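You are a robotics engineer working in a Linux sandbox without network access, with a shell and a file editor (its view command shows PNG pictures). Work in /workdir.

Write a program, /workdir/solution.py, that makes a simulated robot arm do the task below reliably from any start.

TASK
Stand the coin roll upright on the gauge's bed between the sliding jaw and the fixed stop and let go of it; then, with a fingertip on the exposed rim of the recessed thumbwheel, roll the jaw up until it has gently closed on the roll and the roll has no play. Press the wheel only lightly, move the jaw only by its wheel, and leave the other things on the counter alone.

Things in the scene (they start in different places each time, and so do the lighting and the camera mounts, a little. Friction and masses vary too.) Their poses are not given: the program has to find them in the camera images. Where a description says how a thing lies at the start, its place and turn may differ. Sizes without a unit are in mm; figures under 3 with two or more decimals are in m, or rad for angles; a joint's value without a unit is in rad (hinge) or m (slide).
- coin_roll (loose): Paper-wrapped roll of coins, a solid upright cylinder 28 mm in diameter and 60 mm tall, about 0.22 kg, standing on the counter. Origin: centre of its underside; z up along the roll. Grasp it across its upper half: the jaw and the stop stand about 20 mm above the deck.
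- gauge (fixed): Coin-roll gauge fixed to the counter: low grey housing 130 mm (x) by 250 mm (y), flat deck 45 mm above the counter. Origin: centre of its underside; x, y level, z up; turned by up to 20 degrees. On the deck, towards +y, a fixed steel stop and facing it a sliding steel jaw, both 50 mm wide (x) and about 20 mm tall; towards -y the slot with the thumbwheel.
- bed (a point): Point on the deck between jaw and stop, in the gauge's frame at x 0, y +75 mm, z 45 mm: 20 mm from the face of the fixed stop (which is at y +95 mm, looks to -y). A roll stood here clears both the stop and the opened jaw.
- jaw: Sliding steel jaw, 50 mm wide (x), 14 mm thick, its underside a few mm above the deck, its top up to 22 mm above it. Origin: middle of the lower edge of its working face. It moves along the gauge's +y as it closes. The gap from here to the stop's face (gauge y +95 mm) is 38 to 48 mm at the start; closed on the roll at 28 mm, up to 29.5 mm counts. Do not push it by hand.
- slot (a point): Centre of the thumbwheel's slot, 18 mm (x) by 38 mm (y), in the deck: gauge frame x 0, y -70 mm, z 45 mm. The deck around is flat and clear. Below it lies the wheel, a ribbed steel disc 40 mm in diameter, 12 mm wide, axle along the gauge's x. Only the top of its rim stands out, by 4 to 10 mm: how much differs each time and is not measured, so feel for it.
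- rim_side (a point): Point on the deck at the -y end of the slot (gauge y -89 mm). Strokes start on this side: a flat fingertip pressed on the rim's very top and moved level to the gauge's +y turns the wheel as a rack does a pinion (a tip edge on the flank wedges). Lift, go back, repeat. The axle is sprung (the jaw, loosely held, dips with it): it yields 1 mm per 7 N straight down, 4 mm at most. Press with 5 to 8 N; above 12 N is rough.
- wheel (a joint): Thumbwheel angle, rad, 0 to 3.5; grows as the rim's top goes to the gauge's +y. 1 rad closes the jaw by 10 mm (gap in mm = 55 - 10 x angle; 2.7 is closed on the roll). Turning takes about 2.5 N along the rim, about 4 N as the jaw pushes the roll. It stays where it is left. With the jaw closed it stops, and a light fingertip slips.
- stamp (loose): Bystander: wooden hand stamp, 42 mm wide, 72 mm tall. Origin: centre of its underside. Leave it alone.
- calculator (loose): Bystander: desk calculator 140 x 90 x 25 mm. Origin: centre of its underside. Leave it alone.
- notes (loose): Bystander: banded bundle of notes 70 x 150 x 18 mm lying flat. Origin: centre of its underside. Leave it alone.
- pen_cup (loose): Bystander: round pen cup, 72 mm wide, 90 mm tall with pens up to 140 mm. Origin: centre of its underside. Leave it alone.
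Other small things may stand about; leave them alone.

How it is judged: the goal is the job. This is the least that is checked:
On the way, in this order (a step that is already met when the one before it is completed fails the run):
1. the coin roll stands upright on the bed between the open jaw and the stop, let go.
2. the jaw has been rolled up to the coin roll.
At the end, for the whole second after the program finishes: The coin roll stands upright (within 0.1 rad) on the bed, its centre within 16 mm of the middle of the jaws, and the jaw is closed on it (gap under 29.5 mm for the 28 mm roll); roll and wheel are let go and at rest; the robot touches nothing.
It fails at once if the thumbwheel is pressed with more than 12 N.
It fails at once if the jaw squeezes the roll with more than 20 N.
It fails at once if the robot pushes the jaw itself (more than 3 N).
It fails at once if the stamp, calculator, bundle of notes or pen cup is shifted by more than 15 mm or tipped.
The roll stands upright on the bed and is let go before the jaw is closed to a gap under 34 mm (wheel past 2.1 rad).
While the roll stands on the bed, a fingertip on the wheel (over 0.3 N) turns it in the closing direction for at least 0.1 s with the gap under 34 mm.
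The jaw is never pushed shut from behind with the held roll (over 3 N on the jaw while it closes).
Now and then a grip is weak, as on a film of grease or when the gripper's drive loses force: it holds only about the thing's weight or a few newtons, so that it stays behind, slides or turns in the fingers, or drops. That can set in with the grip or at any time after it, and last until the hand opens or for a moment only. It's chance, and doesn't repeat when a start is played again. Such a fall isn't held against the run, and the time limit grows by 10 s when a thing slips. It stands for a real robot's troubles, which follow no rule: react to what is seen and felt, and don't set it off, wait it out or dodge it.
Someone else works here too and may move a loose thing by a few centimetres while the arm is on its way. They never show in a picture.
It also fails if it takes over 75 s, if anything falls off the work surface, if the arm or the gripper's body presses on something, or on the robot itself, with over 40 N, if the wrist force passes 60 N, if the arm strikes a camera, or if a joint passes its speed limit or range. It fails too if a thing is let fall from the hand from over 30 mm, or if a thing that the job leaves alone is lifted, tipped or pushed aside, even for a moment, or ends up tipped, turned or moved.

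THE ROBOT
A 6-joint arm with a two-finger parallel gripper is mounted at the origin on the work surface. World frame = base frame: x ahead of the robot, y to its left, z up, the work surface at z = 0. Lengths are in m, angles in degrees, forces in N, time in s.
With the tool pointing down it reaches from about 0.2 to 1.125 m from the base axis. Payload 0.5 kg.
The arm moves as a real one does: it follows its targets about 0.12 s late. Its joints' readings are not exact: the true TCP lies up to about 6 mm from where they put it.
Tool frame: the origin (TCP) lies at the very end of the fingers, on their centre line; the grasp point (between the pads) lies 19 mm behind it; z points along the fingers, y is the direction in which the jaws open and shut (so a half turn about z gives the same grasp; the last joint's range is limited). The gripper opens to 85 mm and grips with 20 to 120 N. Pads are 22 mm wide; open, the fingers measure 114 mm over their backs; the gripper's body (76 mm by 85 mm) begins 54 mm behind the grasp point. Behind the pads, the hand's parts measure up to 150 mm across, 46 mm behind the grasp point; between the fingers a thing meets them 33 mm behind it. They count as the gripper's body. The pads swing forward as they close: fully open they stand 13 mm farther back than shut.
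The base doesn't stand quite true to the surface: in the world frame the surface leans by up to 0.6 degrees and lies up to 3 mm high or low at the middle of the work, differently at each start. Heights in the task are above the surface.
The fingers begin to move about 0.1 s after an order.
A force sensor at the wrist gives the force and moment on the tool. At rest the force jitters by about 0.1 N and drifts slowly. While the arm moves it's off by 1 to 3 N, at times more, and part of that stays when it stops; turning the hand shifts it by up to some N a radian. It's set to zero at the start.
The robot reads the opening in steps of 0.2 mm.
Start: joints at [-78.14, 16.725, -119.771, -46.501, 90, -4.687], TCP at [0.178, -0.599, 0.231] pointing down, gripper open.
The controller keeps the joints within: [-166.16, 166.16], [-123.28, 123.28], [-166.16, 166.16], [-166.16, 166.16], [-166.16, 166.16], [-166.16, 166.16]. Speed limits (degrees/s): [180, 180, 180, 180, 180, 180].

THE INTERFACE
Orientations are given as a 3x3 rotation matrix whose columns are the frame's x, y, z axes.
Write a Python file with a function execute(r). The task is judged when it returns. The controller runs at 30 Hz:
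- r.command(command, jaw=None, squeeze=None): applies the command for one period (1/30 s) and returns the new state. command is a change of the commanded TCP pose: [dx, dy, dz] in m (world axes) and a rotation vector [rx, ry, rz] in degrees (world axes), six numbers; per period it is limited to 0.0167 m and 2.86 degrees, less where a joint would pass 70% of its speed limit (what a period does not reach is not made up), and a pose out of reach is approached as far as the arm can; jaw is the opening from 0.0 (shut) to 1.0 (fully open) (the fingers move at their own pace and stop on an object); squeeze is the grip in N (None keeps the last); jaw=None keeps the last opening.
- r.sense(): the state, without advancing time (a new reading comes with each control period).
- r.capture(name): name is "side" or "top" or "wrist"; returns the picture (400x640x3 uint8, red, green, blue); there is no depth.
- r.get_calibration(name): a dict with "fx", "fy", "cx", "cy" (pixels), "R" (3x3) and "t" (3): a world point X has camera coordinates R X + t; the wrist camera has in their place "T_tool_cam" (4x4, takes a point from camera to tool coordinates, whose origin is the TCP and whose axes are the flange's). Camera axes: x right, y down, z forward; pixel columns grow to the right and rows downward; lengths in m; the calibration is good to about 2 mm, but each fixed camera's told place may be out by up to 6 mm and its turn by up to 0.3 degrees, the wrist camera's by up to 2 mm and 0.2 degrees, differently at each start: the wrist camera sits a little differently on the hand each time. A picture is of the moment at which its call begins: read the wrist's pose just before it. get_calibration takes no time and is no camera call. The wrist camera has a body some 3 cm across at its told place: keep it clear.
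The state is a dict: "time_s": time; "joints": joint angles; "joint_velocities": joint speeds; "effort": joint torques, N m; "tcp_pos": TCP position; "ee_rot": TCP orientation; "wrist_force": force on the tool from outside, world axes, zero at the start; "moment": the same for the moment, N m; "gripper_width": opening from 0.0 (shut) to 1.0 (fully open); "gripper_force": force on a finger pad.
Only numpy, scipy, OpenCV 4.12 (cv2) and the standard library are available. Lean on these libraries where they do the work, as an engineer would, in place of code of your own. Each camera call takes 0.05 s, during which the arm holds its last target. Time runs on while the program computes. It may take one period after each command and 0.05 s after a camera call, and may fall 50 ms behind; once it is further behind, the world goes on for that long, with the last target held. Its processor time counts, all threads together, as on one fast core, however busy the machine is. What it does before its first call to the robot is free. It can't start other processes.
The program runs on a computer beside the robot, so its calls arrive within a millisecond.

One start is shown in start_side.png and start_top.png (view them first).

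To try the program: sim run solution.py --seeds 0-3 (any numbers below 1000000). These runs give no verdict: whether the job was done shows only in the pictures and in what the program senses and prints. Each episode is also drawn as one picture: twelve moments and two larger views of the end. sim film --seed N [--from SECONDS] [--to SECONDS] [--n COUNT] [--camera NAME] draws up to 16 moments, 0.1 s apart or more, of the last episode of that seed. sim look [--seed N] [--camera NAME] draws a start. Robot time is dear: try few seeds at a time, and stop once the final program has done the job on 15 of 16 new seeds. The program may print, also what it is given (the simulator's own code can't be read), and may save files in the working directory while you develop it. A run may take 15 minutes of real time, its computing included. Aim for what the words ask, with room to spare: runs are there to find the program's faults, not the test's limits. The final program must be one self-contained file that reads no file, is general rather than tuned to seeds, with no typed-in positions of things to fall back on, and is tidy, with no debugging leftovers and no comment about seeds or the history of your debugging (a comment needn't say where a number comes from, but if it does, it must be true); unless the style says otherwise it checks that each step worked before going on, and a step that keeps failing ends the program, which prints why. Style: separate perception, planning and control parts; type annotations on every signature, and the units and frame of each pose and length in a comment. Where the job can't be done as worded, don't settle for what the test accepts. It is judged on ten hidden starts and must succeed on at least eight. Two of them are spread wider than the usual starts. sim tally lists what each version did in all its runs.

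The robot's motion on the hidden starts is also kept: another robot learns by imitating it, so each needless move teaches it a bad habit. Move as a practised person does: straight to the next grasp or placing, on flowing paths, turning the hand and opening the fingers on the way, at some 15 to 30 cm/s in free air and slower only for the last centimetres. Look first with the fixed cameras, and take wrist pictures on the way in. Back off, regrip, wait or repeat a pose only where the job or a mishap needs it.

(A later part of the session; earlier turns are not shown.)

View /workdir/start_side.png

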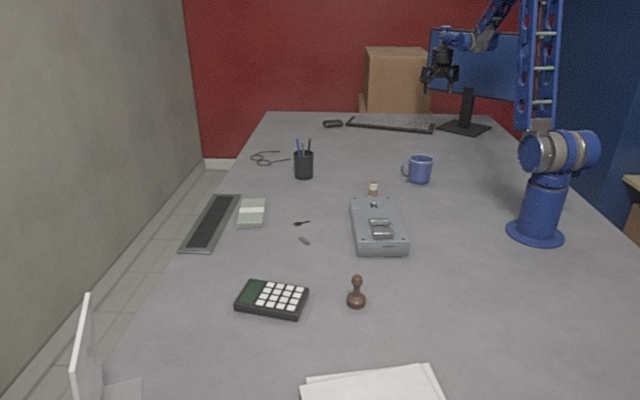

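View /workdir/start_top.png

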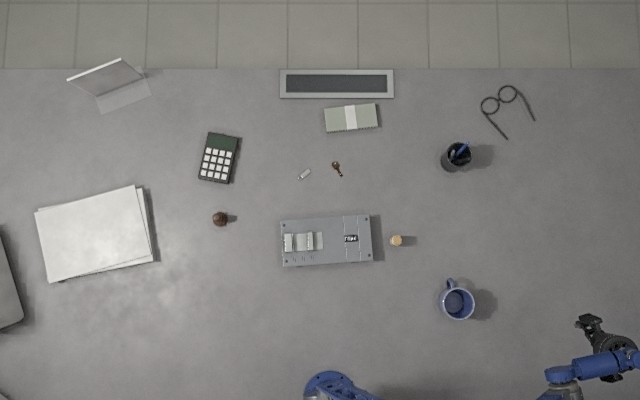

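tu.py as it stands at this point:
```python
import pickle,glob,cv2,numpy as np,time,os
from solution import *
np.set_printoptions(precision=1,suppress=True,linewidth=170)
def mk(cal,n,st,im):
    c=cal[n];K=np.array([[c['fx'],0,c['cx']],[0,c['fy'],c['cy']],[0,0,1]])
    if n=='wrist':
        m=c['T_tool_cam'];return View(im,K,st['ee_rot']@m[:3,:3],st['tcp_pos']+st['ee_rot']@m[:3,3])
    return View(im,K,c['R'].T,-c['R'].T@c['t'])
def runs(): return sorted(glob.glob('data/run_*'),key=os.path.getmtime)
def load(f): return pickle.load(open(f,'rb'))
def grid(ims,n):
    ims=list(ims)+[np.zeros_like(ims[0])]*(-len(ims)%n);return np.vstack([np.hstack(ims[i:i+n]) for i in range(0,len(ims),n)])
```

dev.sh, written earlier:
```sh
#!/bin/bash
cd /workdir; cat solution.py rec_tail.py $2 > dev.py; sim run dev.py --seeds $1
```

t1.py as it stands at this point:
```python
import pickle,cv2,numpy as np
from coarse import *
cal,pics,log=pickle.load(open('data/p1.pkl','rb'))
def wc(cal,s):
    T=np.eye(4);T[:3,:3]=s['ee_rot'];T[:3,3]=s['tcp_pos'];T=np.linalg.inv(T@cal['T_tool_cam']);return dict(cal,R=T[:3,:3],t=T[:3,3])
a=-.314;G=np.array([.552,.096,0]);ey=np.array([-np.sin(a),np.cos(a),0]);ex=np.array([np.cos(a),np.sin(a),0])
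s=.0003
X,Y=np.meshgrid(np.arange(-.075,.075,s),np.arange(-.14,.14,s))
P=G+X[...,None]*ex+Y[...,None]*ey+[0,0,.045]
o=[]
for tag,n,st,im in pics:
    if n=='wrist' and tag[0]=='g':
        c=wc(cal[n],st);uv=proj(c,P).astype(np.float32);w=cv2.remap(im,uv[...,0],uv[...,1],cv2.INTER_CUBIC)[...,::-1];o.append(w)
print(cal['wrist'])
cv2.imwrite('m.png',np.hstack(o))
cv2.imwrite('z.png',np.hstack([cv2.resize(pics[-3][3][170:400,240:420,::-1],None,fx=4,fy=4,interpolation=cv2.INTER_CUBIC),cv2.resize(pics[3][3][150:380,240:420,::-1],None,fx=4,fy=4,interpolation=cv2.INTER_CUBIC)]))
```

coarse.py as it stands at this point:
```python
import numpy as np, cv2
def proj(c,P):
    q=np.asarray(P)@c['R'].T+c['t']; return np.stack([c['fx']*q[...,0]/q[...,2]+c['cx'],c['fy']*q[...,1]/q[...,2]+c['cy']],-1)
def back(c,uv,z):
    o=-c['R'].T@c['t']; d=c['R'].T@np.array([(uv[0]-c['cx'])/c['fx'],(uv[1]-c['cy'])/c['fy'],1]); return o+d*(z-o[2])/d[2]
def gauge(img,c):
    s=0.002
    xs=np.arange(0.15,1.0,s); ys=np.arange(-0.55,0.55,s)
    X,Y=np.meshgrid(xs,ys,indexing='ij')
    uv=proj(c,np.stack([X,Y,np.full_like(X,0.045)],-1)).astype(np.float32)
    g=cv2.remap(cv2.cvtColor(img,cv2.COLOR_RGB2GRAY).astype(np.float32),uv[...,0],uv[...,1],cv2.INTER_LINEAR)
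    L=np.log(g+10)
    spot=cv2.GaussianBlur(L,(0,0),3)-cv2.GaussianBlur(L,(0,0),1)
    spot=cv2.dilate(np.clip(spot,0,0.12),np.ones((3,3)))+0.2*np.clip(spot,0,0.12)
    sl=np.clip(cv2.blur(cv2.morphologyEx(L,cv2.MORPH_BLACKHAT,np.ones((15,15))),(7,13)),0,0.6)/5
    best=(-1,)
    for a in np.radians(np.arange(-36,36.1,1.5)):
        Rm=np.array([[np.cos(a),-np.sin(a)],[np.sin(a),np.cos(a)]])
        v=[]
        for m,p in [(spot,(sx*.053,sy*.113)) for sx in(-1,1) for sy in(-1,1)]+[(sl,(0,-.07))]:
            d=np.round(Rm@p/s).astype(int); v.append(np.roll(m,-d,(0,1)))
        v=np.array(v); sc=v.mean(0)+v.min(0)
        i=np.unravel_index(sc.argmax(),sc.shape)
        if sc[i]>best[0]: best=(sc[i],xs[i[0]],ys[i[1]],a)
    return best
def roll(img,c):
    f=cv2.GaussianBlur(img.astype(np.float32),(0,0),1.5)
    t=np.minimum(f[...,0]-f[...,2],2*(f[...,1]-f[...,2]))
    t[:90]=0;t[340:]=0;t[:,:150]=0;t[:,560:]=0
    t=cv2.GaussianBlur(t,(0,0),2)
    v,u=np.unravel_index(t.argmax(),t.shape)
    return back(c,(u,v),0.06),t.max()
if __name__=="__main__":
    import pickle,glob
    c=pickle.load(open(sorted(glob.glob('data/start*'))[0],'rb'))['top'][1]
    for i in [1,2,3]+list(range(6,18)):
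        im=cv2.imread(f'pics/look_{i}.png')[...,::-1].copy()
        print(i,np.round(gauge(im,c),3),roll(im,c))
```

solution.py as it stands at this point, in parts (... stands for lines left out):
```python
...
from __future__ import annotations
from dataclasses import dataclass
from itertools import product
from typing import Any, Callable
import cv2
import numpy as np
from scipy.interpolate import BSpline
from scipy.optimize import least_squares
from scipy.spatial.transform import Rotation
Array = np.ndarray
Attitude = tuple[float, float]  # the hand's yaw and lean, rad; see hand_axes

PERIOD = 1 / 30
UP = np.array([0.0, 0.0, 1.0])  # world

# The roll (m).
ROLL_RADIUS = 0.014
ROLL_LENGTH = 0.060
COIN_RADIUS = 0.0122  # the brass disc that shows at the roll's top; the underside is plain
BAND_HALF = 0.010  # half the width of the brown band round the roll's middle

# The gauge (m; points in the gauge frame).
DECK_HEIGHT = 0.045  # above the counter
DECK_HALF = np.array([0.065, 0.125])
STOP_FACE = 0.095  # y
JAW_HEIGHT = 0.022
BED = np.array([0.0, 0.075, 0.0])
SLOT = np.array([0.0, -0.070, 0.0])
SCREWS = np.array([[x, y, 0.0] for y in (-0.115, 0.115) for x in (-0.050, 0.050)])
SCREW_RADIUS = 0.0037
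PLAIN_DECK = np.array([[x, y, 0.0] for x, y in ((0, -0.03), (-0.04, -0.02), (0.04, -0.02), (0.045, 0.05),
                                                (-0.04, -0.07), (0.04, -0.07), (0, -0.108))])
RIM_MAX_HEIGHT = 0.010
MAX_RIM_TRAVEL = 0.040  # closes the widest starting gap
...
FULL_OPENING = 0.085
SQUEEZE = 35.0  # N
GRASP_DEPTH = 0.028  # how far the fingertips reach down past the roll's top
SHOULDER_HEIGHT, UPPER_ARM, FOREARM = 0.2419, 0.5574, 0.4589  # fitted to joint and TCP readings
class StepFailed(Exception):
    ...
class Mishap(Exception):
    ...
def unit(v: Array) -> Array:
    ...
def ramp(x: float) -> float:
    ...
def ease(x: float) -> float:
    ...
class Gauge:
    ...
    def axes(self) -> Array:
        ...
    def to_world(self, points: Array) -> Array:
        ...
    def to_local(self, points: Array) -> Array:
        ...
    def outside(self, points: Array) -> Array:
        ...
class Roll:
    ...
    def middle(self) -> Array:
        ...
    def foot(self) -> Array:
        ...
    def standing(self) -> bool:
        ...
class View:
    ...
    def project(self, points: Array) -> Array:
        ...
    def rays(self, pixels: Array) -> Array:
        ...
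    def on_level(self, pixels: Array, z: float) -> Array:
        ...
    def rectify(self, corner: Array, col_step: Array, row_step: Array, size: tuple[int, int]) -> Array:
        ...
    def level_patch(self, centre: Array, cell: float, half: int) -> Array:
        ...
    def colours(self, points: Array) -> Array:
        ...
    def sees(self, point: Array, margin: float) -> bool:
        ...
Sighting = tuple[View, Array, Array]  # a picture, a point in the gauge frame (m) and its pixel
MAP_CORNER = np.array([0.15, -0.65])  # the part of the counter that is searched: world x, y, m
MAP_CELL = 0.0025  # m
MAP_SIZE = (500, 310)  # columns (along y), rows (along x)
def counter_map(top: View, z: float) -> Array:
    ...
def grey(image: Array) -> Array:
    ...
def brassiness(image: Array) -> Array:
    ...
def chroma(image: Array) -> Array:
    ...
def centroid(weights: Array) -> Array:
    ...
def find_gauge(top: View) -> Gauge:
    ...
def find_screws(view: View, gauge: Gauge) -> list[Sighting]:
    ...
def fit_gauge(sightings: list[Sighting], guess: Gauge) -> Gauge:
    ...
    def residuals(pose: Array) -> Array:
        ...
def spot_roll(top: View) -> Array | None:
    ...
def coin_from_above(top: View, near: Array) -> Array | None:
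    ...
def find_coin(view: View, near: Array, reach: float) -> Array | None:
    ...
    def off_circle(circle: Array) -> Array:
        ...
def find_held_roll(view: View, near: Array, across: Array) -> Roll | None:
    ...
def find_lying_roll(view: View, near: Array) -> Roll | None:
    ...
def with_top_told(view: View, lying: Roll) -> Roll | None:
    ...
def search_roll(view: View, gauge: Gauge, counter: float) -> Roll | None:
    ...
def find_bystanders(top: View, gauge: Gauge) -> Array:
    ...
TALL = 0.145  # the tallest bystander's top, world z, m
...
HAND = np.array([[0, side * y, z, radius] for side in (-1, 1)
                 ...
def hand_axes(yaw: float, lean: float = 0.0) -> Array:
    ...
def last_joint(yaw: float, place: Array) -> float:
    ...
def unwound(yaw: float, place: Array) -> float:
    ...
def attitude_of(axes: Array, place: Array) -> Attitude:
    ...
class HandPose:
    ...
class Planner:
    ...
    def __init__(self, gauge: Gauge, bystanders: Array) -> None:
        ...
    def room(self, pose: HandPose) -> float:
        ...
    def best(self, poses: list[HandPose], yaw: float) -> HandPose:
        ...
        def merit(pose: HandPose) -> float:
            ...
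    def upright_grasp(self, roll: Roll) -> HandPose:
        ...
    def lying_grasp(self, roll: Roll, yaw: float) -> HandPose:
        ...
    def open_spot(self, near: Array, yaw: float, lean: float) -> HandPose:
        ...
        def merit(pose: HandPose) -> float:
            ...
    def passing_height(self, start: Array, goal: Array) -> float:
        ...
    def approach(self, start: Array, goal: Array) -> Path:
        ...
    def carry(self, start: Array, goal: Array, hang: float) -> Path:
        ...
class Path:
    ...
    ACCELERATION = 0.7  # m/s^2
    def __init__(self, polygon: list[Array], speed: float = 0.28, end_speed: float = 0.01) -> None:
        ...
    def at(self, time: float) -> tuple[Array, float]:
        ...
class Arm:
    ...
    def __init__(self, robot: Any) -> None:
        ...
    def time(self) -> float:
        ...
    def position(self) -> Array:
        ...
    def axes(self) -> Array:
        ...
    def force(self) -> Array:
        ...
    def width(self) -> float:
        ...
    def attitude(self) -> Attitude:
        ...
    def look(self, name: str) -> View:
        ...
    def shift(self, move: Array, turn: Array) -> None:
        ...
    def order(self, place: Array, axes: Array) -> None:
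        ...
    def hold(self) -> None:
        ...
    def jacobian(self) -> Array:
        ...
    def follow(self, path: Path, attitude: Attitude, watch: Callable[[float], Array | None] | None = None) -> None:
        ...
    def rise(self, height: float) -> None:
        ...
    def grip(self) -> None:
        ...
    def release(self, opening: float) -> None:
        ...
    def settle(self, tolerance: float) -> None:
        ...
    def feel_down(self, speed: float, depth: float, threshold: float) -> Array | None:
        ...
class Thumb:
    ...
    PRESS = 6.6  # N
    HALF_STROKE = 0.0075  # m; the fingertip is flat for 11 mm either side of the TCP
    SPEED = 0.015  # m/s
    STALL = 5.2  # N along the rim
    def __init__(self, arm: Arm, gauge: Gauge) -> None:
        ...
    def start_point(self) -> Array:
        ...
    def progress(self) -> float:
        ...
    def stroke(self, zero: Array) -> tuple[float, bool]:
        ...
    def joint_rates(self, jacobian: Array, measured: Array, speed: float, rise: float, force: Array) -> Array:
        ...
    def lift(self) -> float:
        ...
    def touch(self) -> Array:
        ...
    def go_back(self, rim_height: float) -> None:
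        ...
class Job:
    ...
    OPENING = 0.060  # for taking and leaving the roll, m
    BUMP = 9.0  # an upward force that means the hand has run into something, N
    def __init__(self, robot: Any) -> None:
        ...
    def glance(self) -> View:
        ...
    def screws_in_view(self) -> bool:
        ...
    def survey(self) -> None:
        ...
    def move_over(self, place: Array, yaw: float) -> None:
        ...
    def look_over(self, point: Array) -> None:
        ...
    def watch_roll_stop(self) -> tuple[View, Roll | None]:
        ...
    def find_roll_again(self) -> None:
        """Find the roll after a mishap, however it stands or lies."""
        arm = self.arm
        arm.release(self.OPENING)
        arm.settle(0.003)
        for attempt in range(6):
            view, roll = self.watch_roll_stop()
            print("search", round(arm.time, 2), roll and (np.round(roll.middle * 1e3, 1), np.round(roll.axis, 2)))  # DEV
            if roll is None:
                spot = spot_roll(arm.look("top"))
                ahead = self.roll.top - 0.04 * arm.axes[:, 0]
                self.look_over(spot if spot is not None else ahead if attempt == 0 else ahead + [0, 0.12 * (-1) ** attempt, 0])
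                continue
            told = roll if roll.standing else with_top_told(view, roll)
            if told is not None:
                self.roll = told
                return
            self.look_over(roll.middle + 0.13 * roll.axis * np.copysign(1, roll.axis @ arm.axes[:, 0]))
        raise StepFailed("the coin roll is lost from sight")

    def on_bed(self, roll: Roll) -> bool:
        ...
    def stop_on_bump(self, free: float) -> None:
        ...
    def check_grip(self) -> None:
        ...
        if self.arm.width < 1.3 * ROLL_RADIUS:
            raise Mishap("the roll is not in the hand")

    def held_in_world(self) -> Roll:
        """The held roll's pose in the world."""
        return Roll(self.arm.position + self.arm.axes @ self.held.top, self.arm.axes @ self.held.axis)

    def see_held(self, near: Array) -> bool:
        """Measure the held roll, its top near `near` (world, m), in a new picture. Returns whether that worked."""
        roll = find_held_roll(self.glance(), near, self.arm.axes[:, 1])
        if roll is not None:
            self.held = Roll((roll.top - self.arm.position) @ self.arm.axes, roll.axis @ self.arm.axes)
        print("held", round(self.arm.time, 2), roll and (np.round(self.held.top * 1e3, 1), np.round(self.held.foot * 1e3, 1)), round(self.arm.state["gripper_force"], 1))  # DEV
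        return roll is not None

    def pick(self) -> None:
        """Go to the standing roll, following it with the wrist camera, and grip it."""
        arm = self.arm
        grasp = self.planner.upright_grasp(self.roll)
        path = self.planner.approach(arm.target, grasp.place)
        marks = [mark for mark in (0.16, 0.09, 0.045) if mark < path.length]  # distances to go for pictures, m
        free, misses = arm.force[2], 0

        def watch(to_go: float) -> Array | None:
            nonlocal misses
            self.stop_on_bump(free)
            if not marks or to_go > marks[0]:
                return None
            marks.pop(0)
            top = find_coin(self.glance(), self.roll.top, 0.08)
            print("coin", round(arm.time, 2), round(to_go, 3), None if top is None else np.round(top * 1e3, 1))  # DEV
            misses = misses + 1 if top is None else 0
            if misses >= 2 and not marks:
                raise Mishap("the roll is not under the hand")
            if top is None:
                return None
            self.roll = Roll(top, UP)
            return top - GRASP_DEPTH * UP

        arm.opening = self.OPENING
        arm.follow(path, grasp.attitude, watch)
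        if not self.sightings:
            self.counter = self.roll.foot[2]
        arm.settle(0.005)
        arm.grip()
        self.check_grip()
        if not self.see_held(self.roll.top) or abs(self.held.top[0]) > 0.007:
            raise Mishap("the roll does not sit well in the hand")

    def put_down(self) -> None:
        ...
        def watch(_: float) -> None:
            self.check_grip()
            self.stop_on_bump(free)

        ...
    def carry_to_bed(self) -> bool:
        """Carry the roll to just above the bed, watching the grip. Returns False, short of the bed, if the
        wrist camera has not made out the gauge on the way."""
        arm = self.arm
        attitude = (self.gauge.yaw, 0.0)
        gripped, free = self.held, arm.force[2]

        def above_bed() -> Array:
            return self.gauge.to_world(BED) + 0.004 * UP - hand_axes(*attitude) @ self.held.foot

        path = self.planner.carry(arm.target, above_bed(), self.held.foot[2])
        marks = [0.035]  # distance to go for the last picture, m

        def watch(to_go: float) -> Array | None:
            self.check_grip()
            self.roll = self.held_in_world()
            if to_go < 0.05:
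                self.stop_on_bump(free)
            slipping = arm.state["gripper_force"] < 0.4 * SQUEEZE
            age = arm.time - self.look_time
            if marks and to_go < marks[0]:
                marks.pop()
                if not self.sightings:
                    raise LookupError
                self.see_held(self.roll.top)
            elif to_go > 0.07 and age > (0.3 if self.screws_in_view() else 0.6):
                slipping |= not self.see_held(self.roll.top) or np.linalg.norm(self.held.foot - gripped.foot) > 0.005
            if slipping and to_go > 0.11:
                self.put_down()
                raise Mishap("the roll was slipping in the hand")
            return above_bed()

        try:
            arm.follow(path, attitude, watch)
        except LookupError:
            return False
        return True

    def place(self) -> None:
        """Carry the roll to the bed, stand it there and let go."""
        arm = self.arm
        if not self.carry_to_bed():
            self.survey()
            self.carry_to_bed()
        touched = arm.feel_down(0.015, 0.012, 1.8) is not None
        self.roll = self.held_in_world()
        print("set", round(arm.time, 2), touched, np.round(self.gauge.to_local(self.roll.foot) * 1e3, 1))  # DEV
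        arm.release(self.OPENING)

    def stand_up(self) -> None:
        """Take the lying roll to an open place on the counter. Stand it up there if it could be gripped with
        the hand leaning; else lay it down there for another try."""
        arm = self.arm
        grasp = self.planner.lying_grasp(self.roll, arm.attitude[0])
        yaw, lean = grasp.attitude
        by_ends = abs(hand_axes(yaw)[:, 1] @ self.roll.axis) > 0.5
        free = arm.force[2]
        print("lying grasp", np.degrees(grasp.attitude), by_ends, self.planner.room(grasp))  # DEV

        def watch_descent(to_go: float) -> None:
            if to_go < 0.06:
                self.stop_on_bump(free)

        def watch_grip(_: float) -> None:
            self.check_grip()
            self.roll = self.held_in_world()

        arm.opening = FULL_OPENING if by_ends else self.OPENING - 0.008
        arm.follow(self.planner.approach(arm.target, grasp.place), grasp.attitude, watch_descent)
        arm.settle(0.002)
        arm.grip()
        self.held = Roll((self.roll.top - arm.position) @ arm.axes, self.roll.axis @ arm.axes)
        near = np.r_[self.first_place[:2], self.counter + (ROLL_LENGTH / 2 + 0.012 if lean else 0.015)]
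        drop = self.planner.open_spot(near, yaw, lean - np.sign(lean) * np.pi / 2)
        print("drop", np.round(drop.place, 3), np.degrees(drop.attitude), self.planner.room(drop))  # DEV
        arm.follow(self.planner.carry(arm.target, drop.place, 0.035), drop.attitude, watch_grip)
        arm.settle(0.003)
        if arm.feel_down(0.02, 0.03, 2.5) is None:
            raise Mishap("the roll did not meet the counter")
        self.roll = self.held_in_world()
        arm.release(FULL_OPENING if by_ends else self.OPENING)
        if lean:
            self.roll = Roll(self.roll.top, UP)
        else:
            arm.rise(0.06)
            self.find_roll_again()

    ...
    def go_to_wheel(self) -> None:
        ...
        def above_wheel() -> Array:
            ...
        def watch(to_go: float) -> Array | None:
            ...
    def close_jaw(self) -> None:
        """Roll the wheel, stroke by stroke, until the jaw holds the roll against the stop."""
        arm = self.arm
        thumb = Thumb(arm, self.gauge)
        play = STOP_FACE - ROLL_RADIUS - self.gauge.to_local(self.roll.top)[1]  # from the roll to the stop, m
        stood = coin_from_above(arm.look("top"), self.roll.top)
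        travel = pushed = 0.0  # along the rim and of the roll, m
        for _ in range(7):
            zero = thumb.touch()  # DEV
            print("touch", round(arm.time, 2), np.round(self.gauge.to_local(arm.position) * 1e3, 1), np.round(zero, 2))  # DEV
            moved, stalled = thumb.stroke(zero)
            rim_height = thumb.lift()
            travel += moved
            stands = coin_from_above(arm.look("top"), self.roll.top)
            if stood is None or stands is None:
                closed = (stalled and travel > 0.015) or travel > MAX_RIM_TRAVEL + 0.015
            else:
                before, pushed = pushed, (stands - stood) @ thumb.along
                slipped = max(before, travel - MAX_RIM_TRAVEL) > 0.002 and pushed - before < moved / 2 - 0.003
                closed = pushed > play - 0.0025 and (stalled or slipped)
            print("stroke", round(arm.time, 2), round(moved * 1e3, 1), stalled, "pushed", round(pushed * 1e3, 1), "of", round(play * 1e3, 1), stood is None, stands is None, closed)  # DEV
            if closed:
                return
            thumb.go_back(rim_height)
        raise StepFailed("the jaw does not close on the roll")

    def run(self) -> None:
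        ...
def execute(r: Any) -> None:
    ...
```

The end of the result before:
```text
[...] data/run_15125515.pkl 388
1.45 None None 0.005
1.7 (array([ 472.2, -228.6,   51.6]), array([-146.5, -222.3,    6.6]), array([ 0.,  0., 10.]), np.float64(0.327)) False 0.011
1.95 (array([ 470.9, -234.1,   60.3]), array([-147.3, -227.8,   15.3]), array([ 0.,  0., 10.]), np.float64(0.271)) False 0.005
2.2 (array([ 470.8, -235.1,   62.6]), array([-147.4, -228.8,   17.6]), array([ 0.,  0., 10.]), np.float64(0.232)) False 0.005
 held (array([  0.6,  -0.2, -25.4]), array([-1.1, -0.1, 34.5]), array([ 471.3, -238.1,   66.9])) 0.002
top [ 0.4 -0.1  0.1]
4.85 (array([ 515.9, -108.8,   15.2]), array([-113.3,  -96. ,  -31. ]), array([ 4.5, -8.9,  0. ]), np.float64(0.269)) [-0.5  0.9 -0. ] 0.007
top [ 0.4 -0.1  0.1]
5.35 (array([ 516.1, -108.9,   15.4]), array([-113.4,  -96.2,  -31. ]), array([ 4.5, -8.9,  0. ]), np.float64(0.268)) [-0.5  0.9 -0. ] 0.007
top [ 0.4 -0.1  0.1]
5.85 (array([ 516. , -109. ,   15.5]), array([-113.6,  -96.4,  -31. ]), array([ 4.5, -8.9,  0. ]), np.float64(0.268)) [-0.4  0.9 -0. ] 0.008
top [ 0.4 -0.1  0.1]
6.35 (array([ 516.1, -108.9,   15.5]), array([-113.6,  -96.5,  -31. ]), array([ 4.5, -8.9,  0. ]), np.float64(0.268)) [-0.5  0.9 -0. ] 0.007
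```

```bash
cd /workdir; cat > ed.py <<'E'
class Ed:
    def __init__(s): s.s=open('solution.py').read()
    def rep(s,a,b):
        assert s.s.count(a)==1,(s.s.count(a),a)
        s.s=s.s.replace(a,b)
    def sub(s,a,b,new): s.s=s.s[:s.s.index(a)]+new+s.s[s.s.index(b):]
    def save(s): open('solution.py','w').write(s.s)
E
python3 - <<'E'
from ed import Ed
e=Ed()
e.rep("COIN_RADIUS = 0.0122","COIN_RADIUS = 0.0124")
e.rep("zero = thumb.touch()  # DEV","zero = thumb.touch()")
e.rep('''again."""


def unit''','''again."""


class GaugeUnseen(Exception):
    """The wrist camera has not made out the gauge in time for the placing."""


def unit''')
e.rep("raise LookupError","raise GaugeUnseen")
e.rep('''        try:
            arm.follow(path, attitude, watch)
        except LookupError:
            return False
        return True
''','''        arm.follow(path, attitude, watch)
''')
e.rep('''-> bool:
        """Carry the roll to just above the bed, watching the grip. Returns False, short of the bed, if the
        wrist camera has not made out the gauge on the way."""''','''-> None:
        """Carry the roll to just above the bed, watching the grip and looking for the gauge on the way."""''')
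e.rep('''        if not self.carry_to_bed():
''','''        try:
            self.carry_to_bed()
        except GaugeUnseen:
''')
e.rep('''                spot = spot_roll(arm.look("top"))
                ahead = self.roll.top - 0.04 * arm.axes[:, 0]
                self.look_over(spot if spot is not None else ahead if attempt == 0 else ahead + [0, 0.12 * (-1) ** attempt, 0])
''','''                spot = spot_roll(arm.look("top")) if attempt % 2 else None
                self.look_over(self.roll.top + [0, aside, 0] if spot is None else spot)
''')
e.rep('''        for attempt in range(6):
''','''        for attempt, aside in enumerate((0.0, 0.15, -0.15, -0.3, 0.3, 0.0, 0.0)):  # world y, m
''')
e.rep('''        if not self.see_held(self.roll.top) or abs(self.held.top[0]) > 0.007:
''','''        self.note_held(self.roll)
        self.see_held()
        if abs(self.held.top[0]) > 0.007:
''')
e.sub("    def see_held(","    def pick(",'''    def note_held(self, roll: Roll) -> None:
        """Record that the hand holds the roll in this pose (world)."""
        self.held = Roll((roll.top - self.arm.position) @ self.arm.axes, roll.axis @ self.arm.axes)

    def see_held(self) -> bool:
        """Measure the held roll in a new picture. Returns whether that worked."""
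        roll = find_held_roll(self.glance(), self.held_in_world().top, self.arm.axes[:, 1])
        if roll is not None:
            self.note_held(roll)
        print("held", round(self.arm.time, 2), roll and (np.round(self.held.top * 1e3, 1), np.round(self.held.foot * 1e3, 1)), round(self.arm.state["gripper_force"], 1))  # DEV
        return roll is not None

''')
e.s=e.s.replace("see_held(self.roll.top)","see_held()")
e.rep("self.held = Roll((self.roll.top - arm.position) @ arm.axes, self.roll.axis @ arm.axes)","self.note_held(self.roll)")
e.rep("slipping |= not self.see_held() or np.linalg.norm(self.held.foot - gripped.foot) > 0.005","misses = 0 if self.see_held() else misses + 1\n                slipping |= misses >= 2 or np.linalg.norm(self.held.foot - gripped.foot) > 0.005")
e.rep("gripped, free = self.held, arm.force[2]","gripped, free, misses = self.held, arm.force[2], 0")
e.rep('''            self.check_grip()
            self.roll = self.held_in_world()
            if to_go < 0.05''','''            nonlocal misses
            self.check_grip()
            self.roll = self.held_in_world()
            if to_go < 0.05''')
e.save()
E
python3 - <<'E'
from tu import *
cal,pics,log=load('data/p1.pkl');out=[]
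for im in [cv2.imread(f'pics/look_{i}.png')[...,::-1].copy() for i in [1,2,3]+list(range(6,18))]+[load('data/run_15125515.pkl')[1][-3][2]]:
    v=mk(cal,'top',None,im)
    g=find_gauge(v);r=spot_roll(v);b=find_bystanders(v,g)
    brass = brassiness(counter_map(v, ROLL_LENGTH));bl=cv2.GaussianBlur(brass, (0, 0), 2) - cv2.GaussianBlur(brass, (0, 0), 8);_,p1,_,l=cv2.minMaxLoc(bl);cv2.circle(bl,l,15,0,-1);print(round(p1,1),round(bl.max(),1),end=' | ')
    im=v.image[...,::-1].copy();cv2.circle(im,v.project(r).round().astype(int),6,(0,0,255))
    for p in b:cv2.circle(im,v.project(np.r_[p,.07]).round().astype(int),1,(0,255,0))
    out.append(im[70:370,150:520])
cv2.imwrite('m.png',grid(out,4))
E
./dev.sh 4,5,8,9
```

View /workdir/m.png

```text
40.2 10.9 | 44.9 12.5 | 36.7 9.7 | 36.3 9.8 | 42.8 12.9 | 37.3 10.4 | 37.4 10.0 | 42.5 10.5 | 41.7 16.8 | 40.7 12.4 | 41.6 7.6 | 35.8 13.8 | 52.4 15.5 | 32.5 8.7 | 41.4 9.3 | 16.9 16.5 | seed 4: ran (15.08 s)
  peaks (forces smoothed over 0.04 s; joint_speed as a share of its limit): {'wrist_N': 9.14, 'joint_speed': 0.27}
  printed:
    coin 2.05 0.157 [ 610.6 -250.8   45.6]
    coin 2.47 0.087 [ 607.3 -255.3   53.1]
    coin 2.72 0.038 [ 607.  -255.9   55.4]
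    held 3.53 (array([  0.7,  -0.4, -29.6]), array([ 1.3, -0.3, 30.4])) 34.1
    held 4.15 (array([  0.6,  -0.4, -29.7]), array([ 1.7, -0.7, 30.3])) 34.5
    held 4.47 (array([  0.6,  -0.4, -29.6]), array([ 1.4, -0.7, 30.4])) 34.5
    gauge 4.78 [0. 0.] [569.9 -41.4  45.2] -16.84
    held 4.78 (array([  0.5,  -0.4, -29.4]), array([ 1.2, -0.7, 30.6])) 34.5
    gauge 5.1 [0.6 0.4] [570.2 -41.4  44.9] -16.78
    held 5.1 (array([  0.5,  -0.4, -29.4]), array([ 1.2, -0.6, 30.6])) 34.5
    held 5.48 (array([  0.5,  -0.4, -29.4]), array([ 1.4,  0.1, 30.5])) 34.5
    set 6.4 True [ 0.6 74.2 -1.2]
    left [ 1.7 75.3 59. ]
    gauge 7.38 [0.2 0.3] [570.2 -41.3  44.9] -16.77
    touch 8.75 [  0.5 -78.    9.5] [-0.21  0.39 -0.03]
    stroke 10.62 14.8 False pushed 3.2 of 5.7 False False False
    touch 11.87 [  1.1 -78.2   9.5] [ 0.17  0.42 -0.27]
    stroke 13.27 7.5 True pushed 6.5 of 5.7 False False True
    The jaw is closed on the roll.
    /workdir/data/run_15406305.pkl
seed 5: ran (25.1 s)
  peaks (forces smoothed over 0.04 s; joint_speed as a share of its limit): {'wrist_N': 18.32, 'joint_speed': 0.27}
  printed:
    coin 1.58 0.153 [ 476.5 -325.7   54. ]
    coin 1.97 0.087 [ 476.5 -326.3   55.5]
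    coin 2.18 0.045 [ 476.3 -326.9   56.9]
    held 3.1 (array([  2.1,  -0.1, -28.6]), array([-0.5,  0. , 31.3])) 34.1
    held 3.72 (array([  1.6,  -0. , -27.8]), array([-0.5, -0.4, 32.2])) 34.5
    held 4.33 (array([  2. ,  -0.1, -28.3]), array([-0.7, -0.7, 31.6])) 34.5
    gauge 4.65 [0.1 0.1] [519.8 -29.2  41.2] -8.77
    held 4.65 (array([  2.8,  -0.1, -29.7]), array([-0.1, -0.7, 30.2])) 34.5
    held 5.2 (array([  3. ,  -0.1, -29.9]), array([-0.2, -0.3, 30. ])) 34.5
    set 5.65 True [ 2.7 73.6  7.9]
    left [ 3.  72.6 65.1]
    gauge 6.63 [0.2 0.2] [519.8 -29.2  41. ] -8.67
    gauge 6.92 [0.2 0.3] [519.7 -29.2  40.9] -8.7
    touch 8.48 [  0.4 -78.3   6.1] [ 0.31 -0.06  0.03]
    stroke 10.28 15.1 False pushed 0.0 of 8.5 False False False
    touch 11.5 [  0.3 -78.3   6.2] [ 0.3   0.11 -0.11]
    stroke 13.33 15.3 False pushed 2.1 of 8.5 False False False
    touch 14.55 [  0.3 -78.3   6.2] [ 0.3  -0.04  0.04]
    stroke 15.88 7.0 True pushed 4.9 of 8.5 False False False
    touch 17.0 [  0.2 -78.3   6.2] [ 0.19 -0.1   0.1 ]
    stroke 17.9 0.3 True pushed 4.9 of 8.5 False False False
    touch 18.88 [ -0.3 -78.2   6.2] [ 0.39 -0.07 -0.09]
    stroke 19.75 0.3 True pushed 4.9 of 8.5 False False False
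    touch 20.77 [  0.2 -78.3   6.1] [ 0.3  -0.07  0.04]
    stroke 21.63 0.3 True pushed 4.9 of 8.5 False False False
    touch 22.65 [  0.2 -78.3   6.1] [0.22 0.02 0.17]
    stroke 23.48 0.1 True pushed 4.9 of 8.5 False False False
    Stopped: the jaw does not close on the roll.
    /workdir/data/run_15416506.pkl
seed 8: ran (18.88 s)
  peaks (forces smoothed over 0.04 s; joint_speed as a share of its limit): {'wrist_N': 15.17, 'joint_speed': 0.2}; upsets: ['coin_roll was moved 16 mm at 1.8 s']
  printed:
    coin 1.72 0.153 [ 489.6 -267.7   47.2]
    coin 2.1 0.088 [ 497.  -258.6   52.9]
    coin 2.35 0.04 [ 496.9 -259.2   54.6]
    held 3.27 (array([  0.7,  -1.1, -30.3]), array([ 1.6, -1.1, 29.7])) 34.1
    held 3.88 (array([  0.8,  -1. , -30.5]), array([ 1.6, -1.4, 29.5])) 34.6
    held 4.5 (array([  0.9,  -1.1, -30.7]), array([ 1.5, -1.7, 29.3])) 34.6
    gauge 5.05 [0. 0.] [420.2 186.9  44.6] 11.42
    held 5.05 (array([  1. ,  -1. , -30.8]), array([ 1.5, -1.8, 29.2])) 34.6
    gauge 5.37 [0.2 0.2] [420.4 186.8  44.7] 11.41
    held 5.37 (array([  0.9,  -1.1, -30.6]), array([ 1.5, -1.7, 29.4])) 34.6
    held 5.95 (array([  0.8,  -1.1, -30.5]), array([ 1.6, -1.4, 29.5])) 34.6
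    set 6.87 True [ 0.7 74.  -0.5]
    left [ 0.8 75.1 60. ]
    gauge 7.85 [2.1 1.3] [420.9 186.   46.5] 11.42
    gauge 8.13 [0.4 0.8] [420.7 185.4  45.3] 11.59
    touch 9.93 [  0.1 -78.3   4.3] [-0.06  0.18  0.16]
    stroke 11.7 14.9 False pushed 0.1 of 4.4 False False False
    touch 12.92 [  0.5 -78.4   4.1] [0.01 0.17 0.05]
    stroke 14.65 15.3 False pushed 1.6 of 4.4 False False False
    touch 15.83 [ -0.1 -78.3   4.2] [0.08 0.34 0.04]
    stroke 17.07 6.4 True pushed 4.0 of 4.4 False False True
    The jaw is closed on the roll.
    /workdir/data/run_15415495.pkl
seed 9: ran (31.88 s)
  peaks (forces smoothed over 0.04 s; joint_speed as a share of its limit): {'wrist_N': 21.13, 'joint_speed': 0.21}; upsets: ['coin_roll was moved 22 mm at 1.4 s']
  printed:
    coin 1.28 0.151 [ 419.2 -403.7   58.4]
    coin 1.63 0.089 [ 399.3 -415.4   58.7]
    coin 1.92 0.04 [ 399.3 -416.2   61.1]
    held 2.8 None 34.0
    At 3.8 s the roll was slipping in the hand; looking for the roll.
    search 4.33 (array([ 401.8, -423.1,   40. ]), array([0., 0., 1.]))
    coin 4.68 0.154 [ 401.3 -421.3   68.6]
    coin 5.2 0.089 [ 400.4 -417.9   61.4]
    coin 5.55 0.04 [ 400.5 -418.5   62.3]
    held 6.47 None 34.1
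    held 7.08 None 34.5
    held 7.7 None 34.5
    At 9.1 s the roll was slipping in the hand; looking for the roll.
    search 9.25 None
    gauge 10.33 [0. 0.] [680.7 -82.7  41.4] 11.26
    gauge 10.58 [0.1 0.1] [680.7 -82.7  41.3] 11.29
    search 10.58 (array([ 515.7, -246.1,   23.9]), array([0., 0., 1.]))
    gauge 10.9 [0.4 0.7 0.4] [680.7 -83.1  41.5] 11.29
    coin 10.9 0.159 [ 516.  -246.4   53.6]
    gauge 11.32 [0.6 1.4] [680.6 -83.3  41.4] 11.19
    coin 11.32 0.086 [ 515.2 -247.1   58.9]
    coin 11.53 0.04 [ 515.4 -248.3   62.2]
    held 12.35 None 34.0
    held 12.97 None 34.5
    gauge 13.38 [0.3 0.7] [681.4 -82.8  40.7] 11.19
    held 13.38 None 34.5
    At 14.5 s the roll was slipping in the hand; looking for the roll.
    gauge 15.1 [0.7 0.5] [680.1 -83.9  42.2] 11.14
    gauge 15.35 [0.2 0.4] [679.9 -84.1  42.3] 11.22
    search 15.35 (array([ 651. , -116.7,   82.7]), array([0., 0., 1.]))
    gauge 15.7 [0.2 0.3] [679.8 -84.2  42.7] 11.25
    coin 15.7 0.155 [ 650.  -114.5  110.4]
    gauge 16.22 [0.5 0.8] [680.  -84.3  42.2] 11.22
    coin 16.22 0.089 [ 649.3 -110.7  103.6]
    gauge 16.57 [0.2 0.3] [680.  -84.3  42.2] 11.23
    coin 16.57 0.043 [ 649.4 -111.3  104.2]
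    gauge 17.45 [0.4 0.3] [680.2 -84.3  42.2] 11.16
    held 17.45 None 34.0
    gauge 17.77 [0.3 0.3] [680.2 -84.2  42.3] 11.12
    held 17.77 None 34.5
    gauge 18.08 [0.6 0.7] [680.2 -84.2  42.3] 11.14
    held 18.08 None 34.5
    At 19.1 s the roll was slipping in the hand; looking for the roll.
    gauge 19.37 [0.4 0.4] [680.  -84.2  42.3] 11.15
    search 19.37 None
    gauge 20.42 [0.5 0.2] [680.5 -84.1  41.7] 11.03
    gauge 20.67 [0.6 0. ] [680.6 -84.1  41.5] 10.99
    search 20.67 (array([ 656.5, -110.2,   68.8]), array([0., 0., 1.]))
    gauge 20.85 [0.5 0.4] [680.8 -84.   40.8] 11.06
    coin 20.85 0.159 [ 656.5 -110.2   99.5]
    gauge 21.3 [0.3 0.3] [680.8 -85.   42.6] 11.11
    coin 21.3 0.085 [ 656.  -110.3  100. ]
    gauge 21.55 [0.2 0.6] [680.7 -84.8  42.3] 11.11
    coin 21.55 0.043 [ 656.4 -111.3  104.2]
    gauge 22.37 [0.6 0.9] [680.4 -84.5  42.2] 11.1
    held 22.37 None 34.0
    gauge 22.68 [0.2 0.3] [680.2 -84.4  42.2] 11.13
    held 22.68 None 34.5
    gauge 23.0 [0.3 0.6] [680.1 -84.3  42.4] 11.16
    held 23.0 None 34.5
    At 24.1 s the roll was slipping in the hand; looking for the roll.
    gauge 24.28 [0.2 0.3] [680.  -84.2  42.3] 11.18
    search 24.28 None
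    gauge 25.33 [0.5 0.3] [680.4 -84.2  41.9] 11.08
    gauge 25.58 [0.7 0.2] [680.5 -84.2  41.6] 11.03
    search 25.58 (array([ 662.4, -108.9,   68.4]), array([0., 0., 1.]))
    gauge 25.77 [0.4 0.3] [680.7 -84.1  41. ] 11.07
    coin 25.77 0.157 [ 662.4 -108.9   98.6]
    gauge 26.18 [0.3 0.2] [680.8 -85.1  42.8] 11.12
    coin 26.18 0.09 [ 662.  -108.9   98.6]
    gauge 26.47 [0.4 0.6] [680.7 -84.8  42.5] 11.08
    coin 26.47 0.041 [ 662.2 -109.9  103.8]
    gauge 27.28 [0.4 1. ] [680.5 -84.5  42.1] 11.06
    held 27.28 None 34.0
    gauge 27.6 [0.3 0.4] [680.2 -84.4  42.1] 11.14
    held 27.6 None 34.5
    gauge 27.92 [0.2 0.6] [680.2 -84.3  42.2] 11.16
    held 27.92 None 34.5
    At 29.0 s the roll was slipping in the hand; looking for the roll.
    gauge 29.23 [0.1 0.2] [680.  -84.3  42.2] 11.22
    search 29.23 None
    gauge 30.28 [0.9 0.3] [680.6 -84.2  41.8] 11.01
    gauge 30.53 [0.6 0.2] [680.7 -84.3  41.5] 10.99
    search 30.53 (array([ 667.3, -108. ,   68.8]), array([0., 0., 1.]))
    Stopped: the roll could not be stood on the bed.
    /workdir/data/run_15439250.pkl
seed 4 drawn, picture: /workdir/pics/film_11_4.png
seed 5 drawn, picture: /workdir/pics/film_11_5.png
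seed 8 drawn, picture: /workdir/pics/film_11_8.png
seed 9 drawn, picture: /workdir/pics/film_11_9.png
4 run
```

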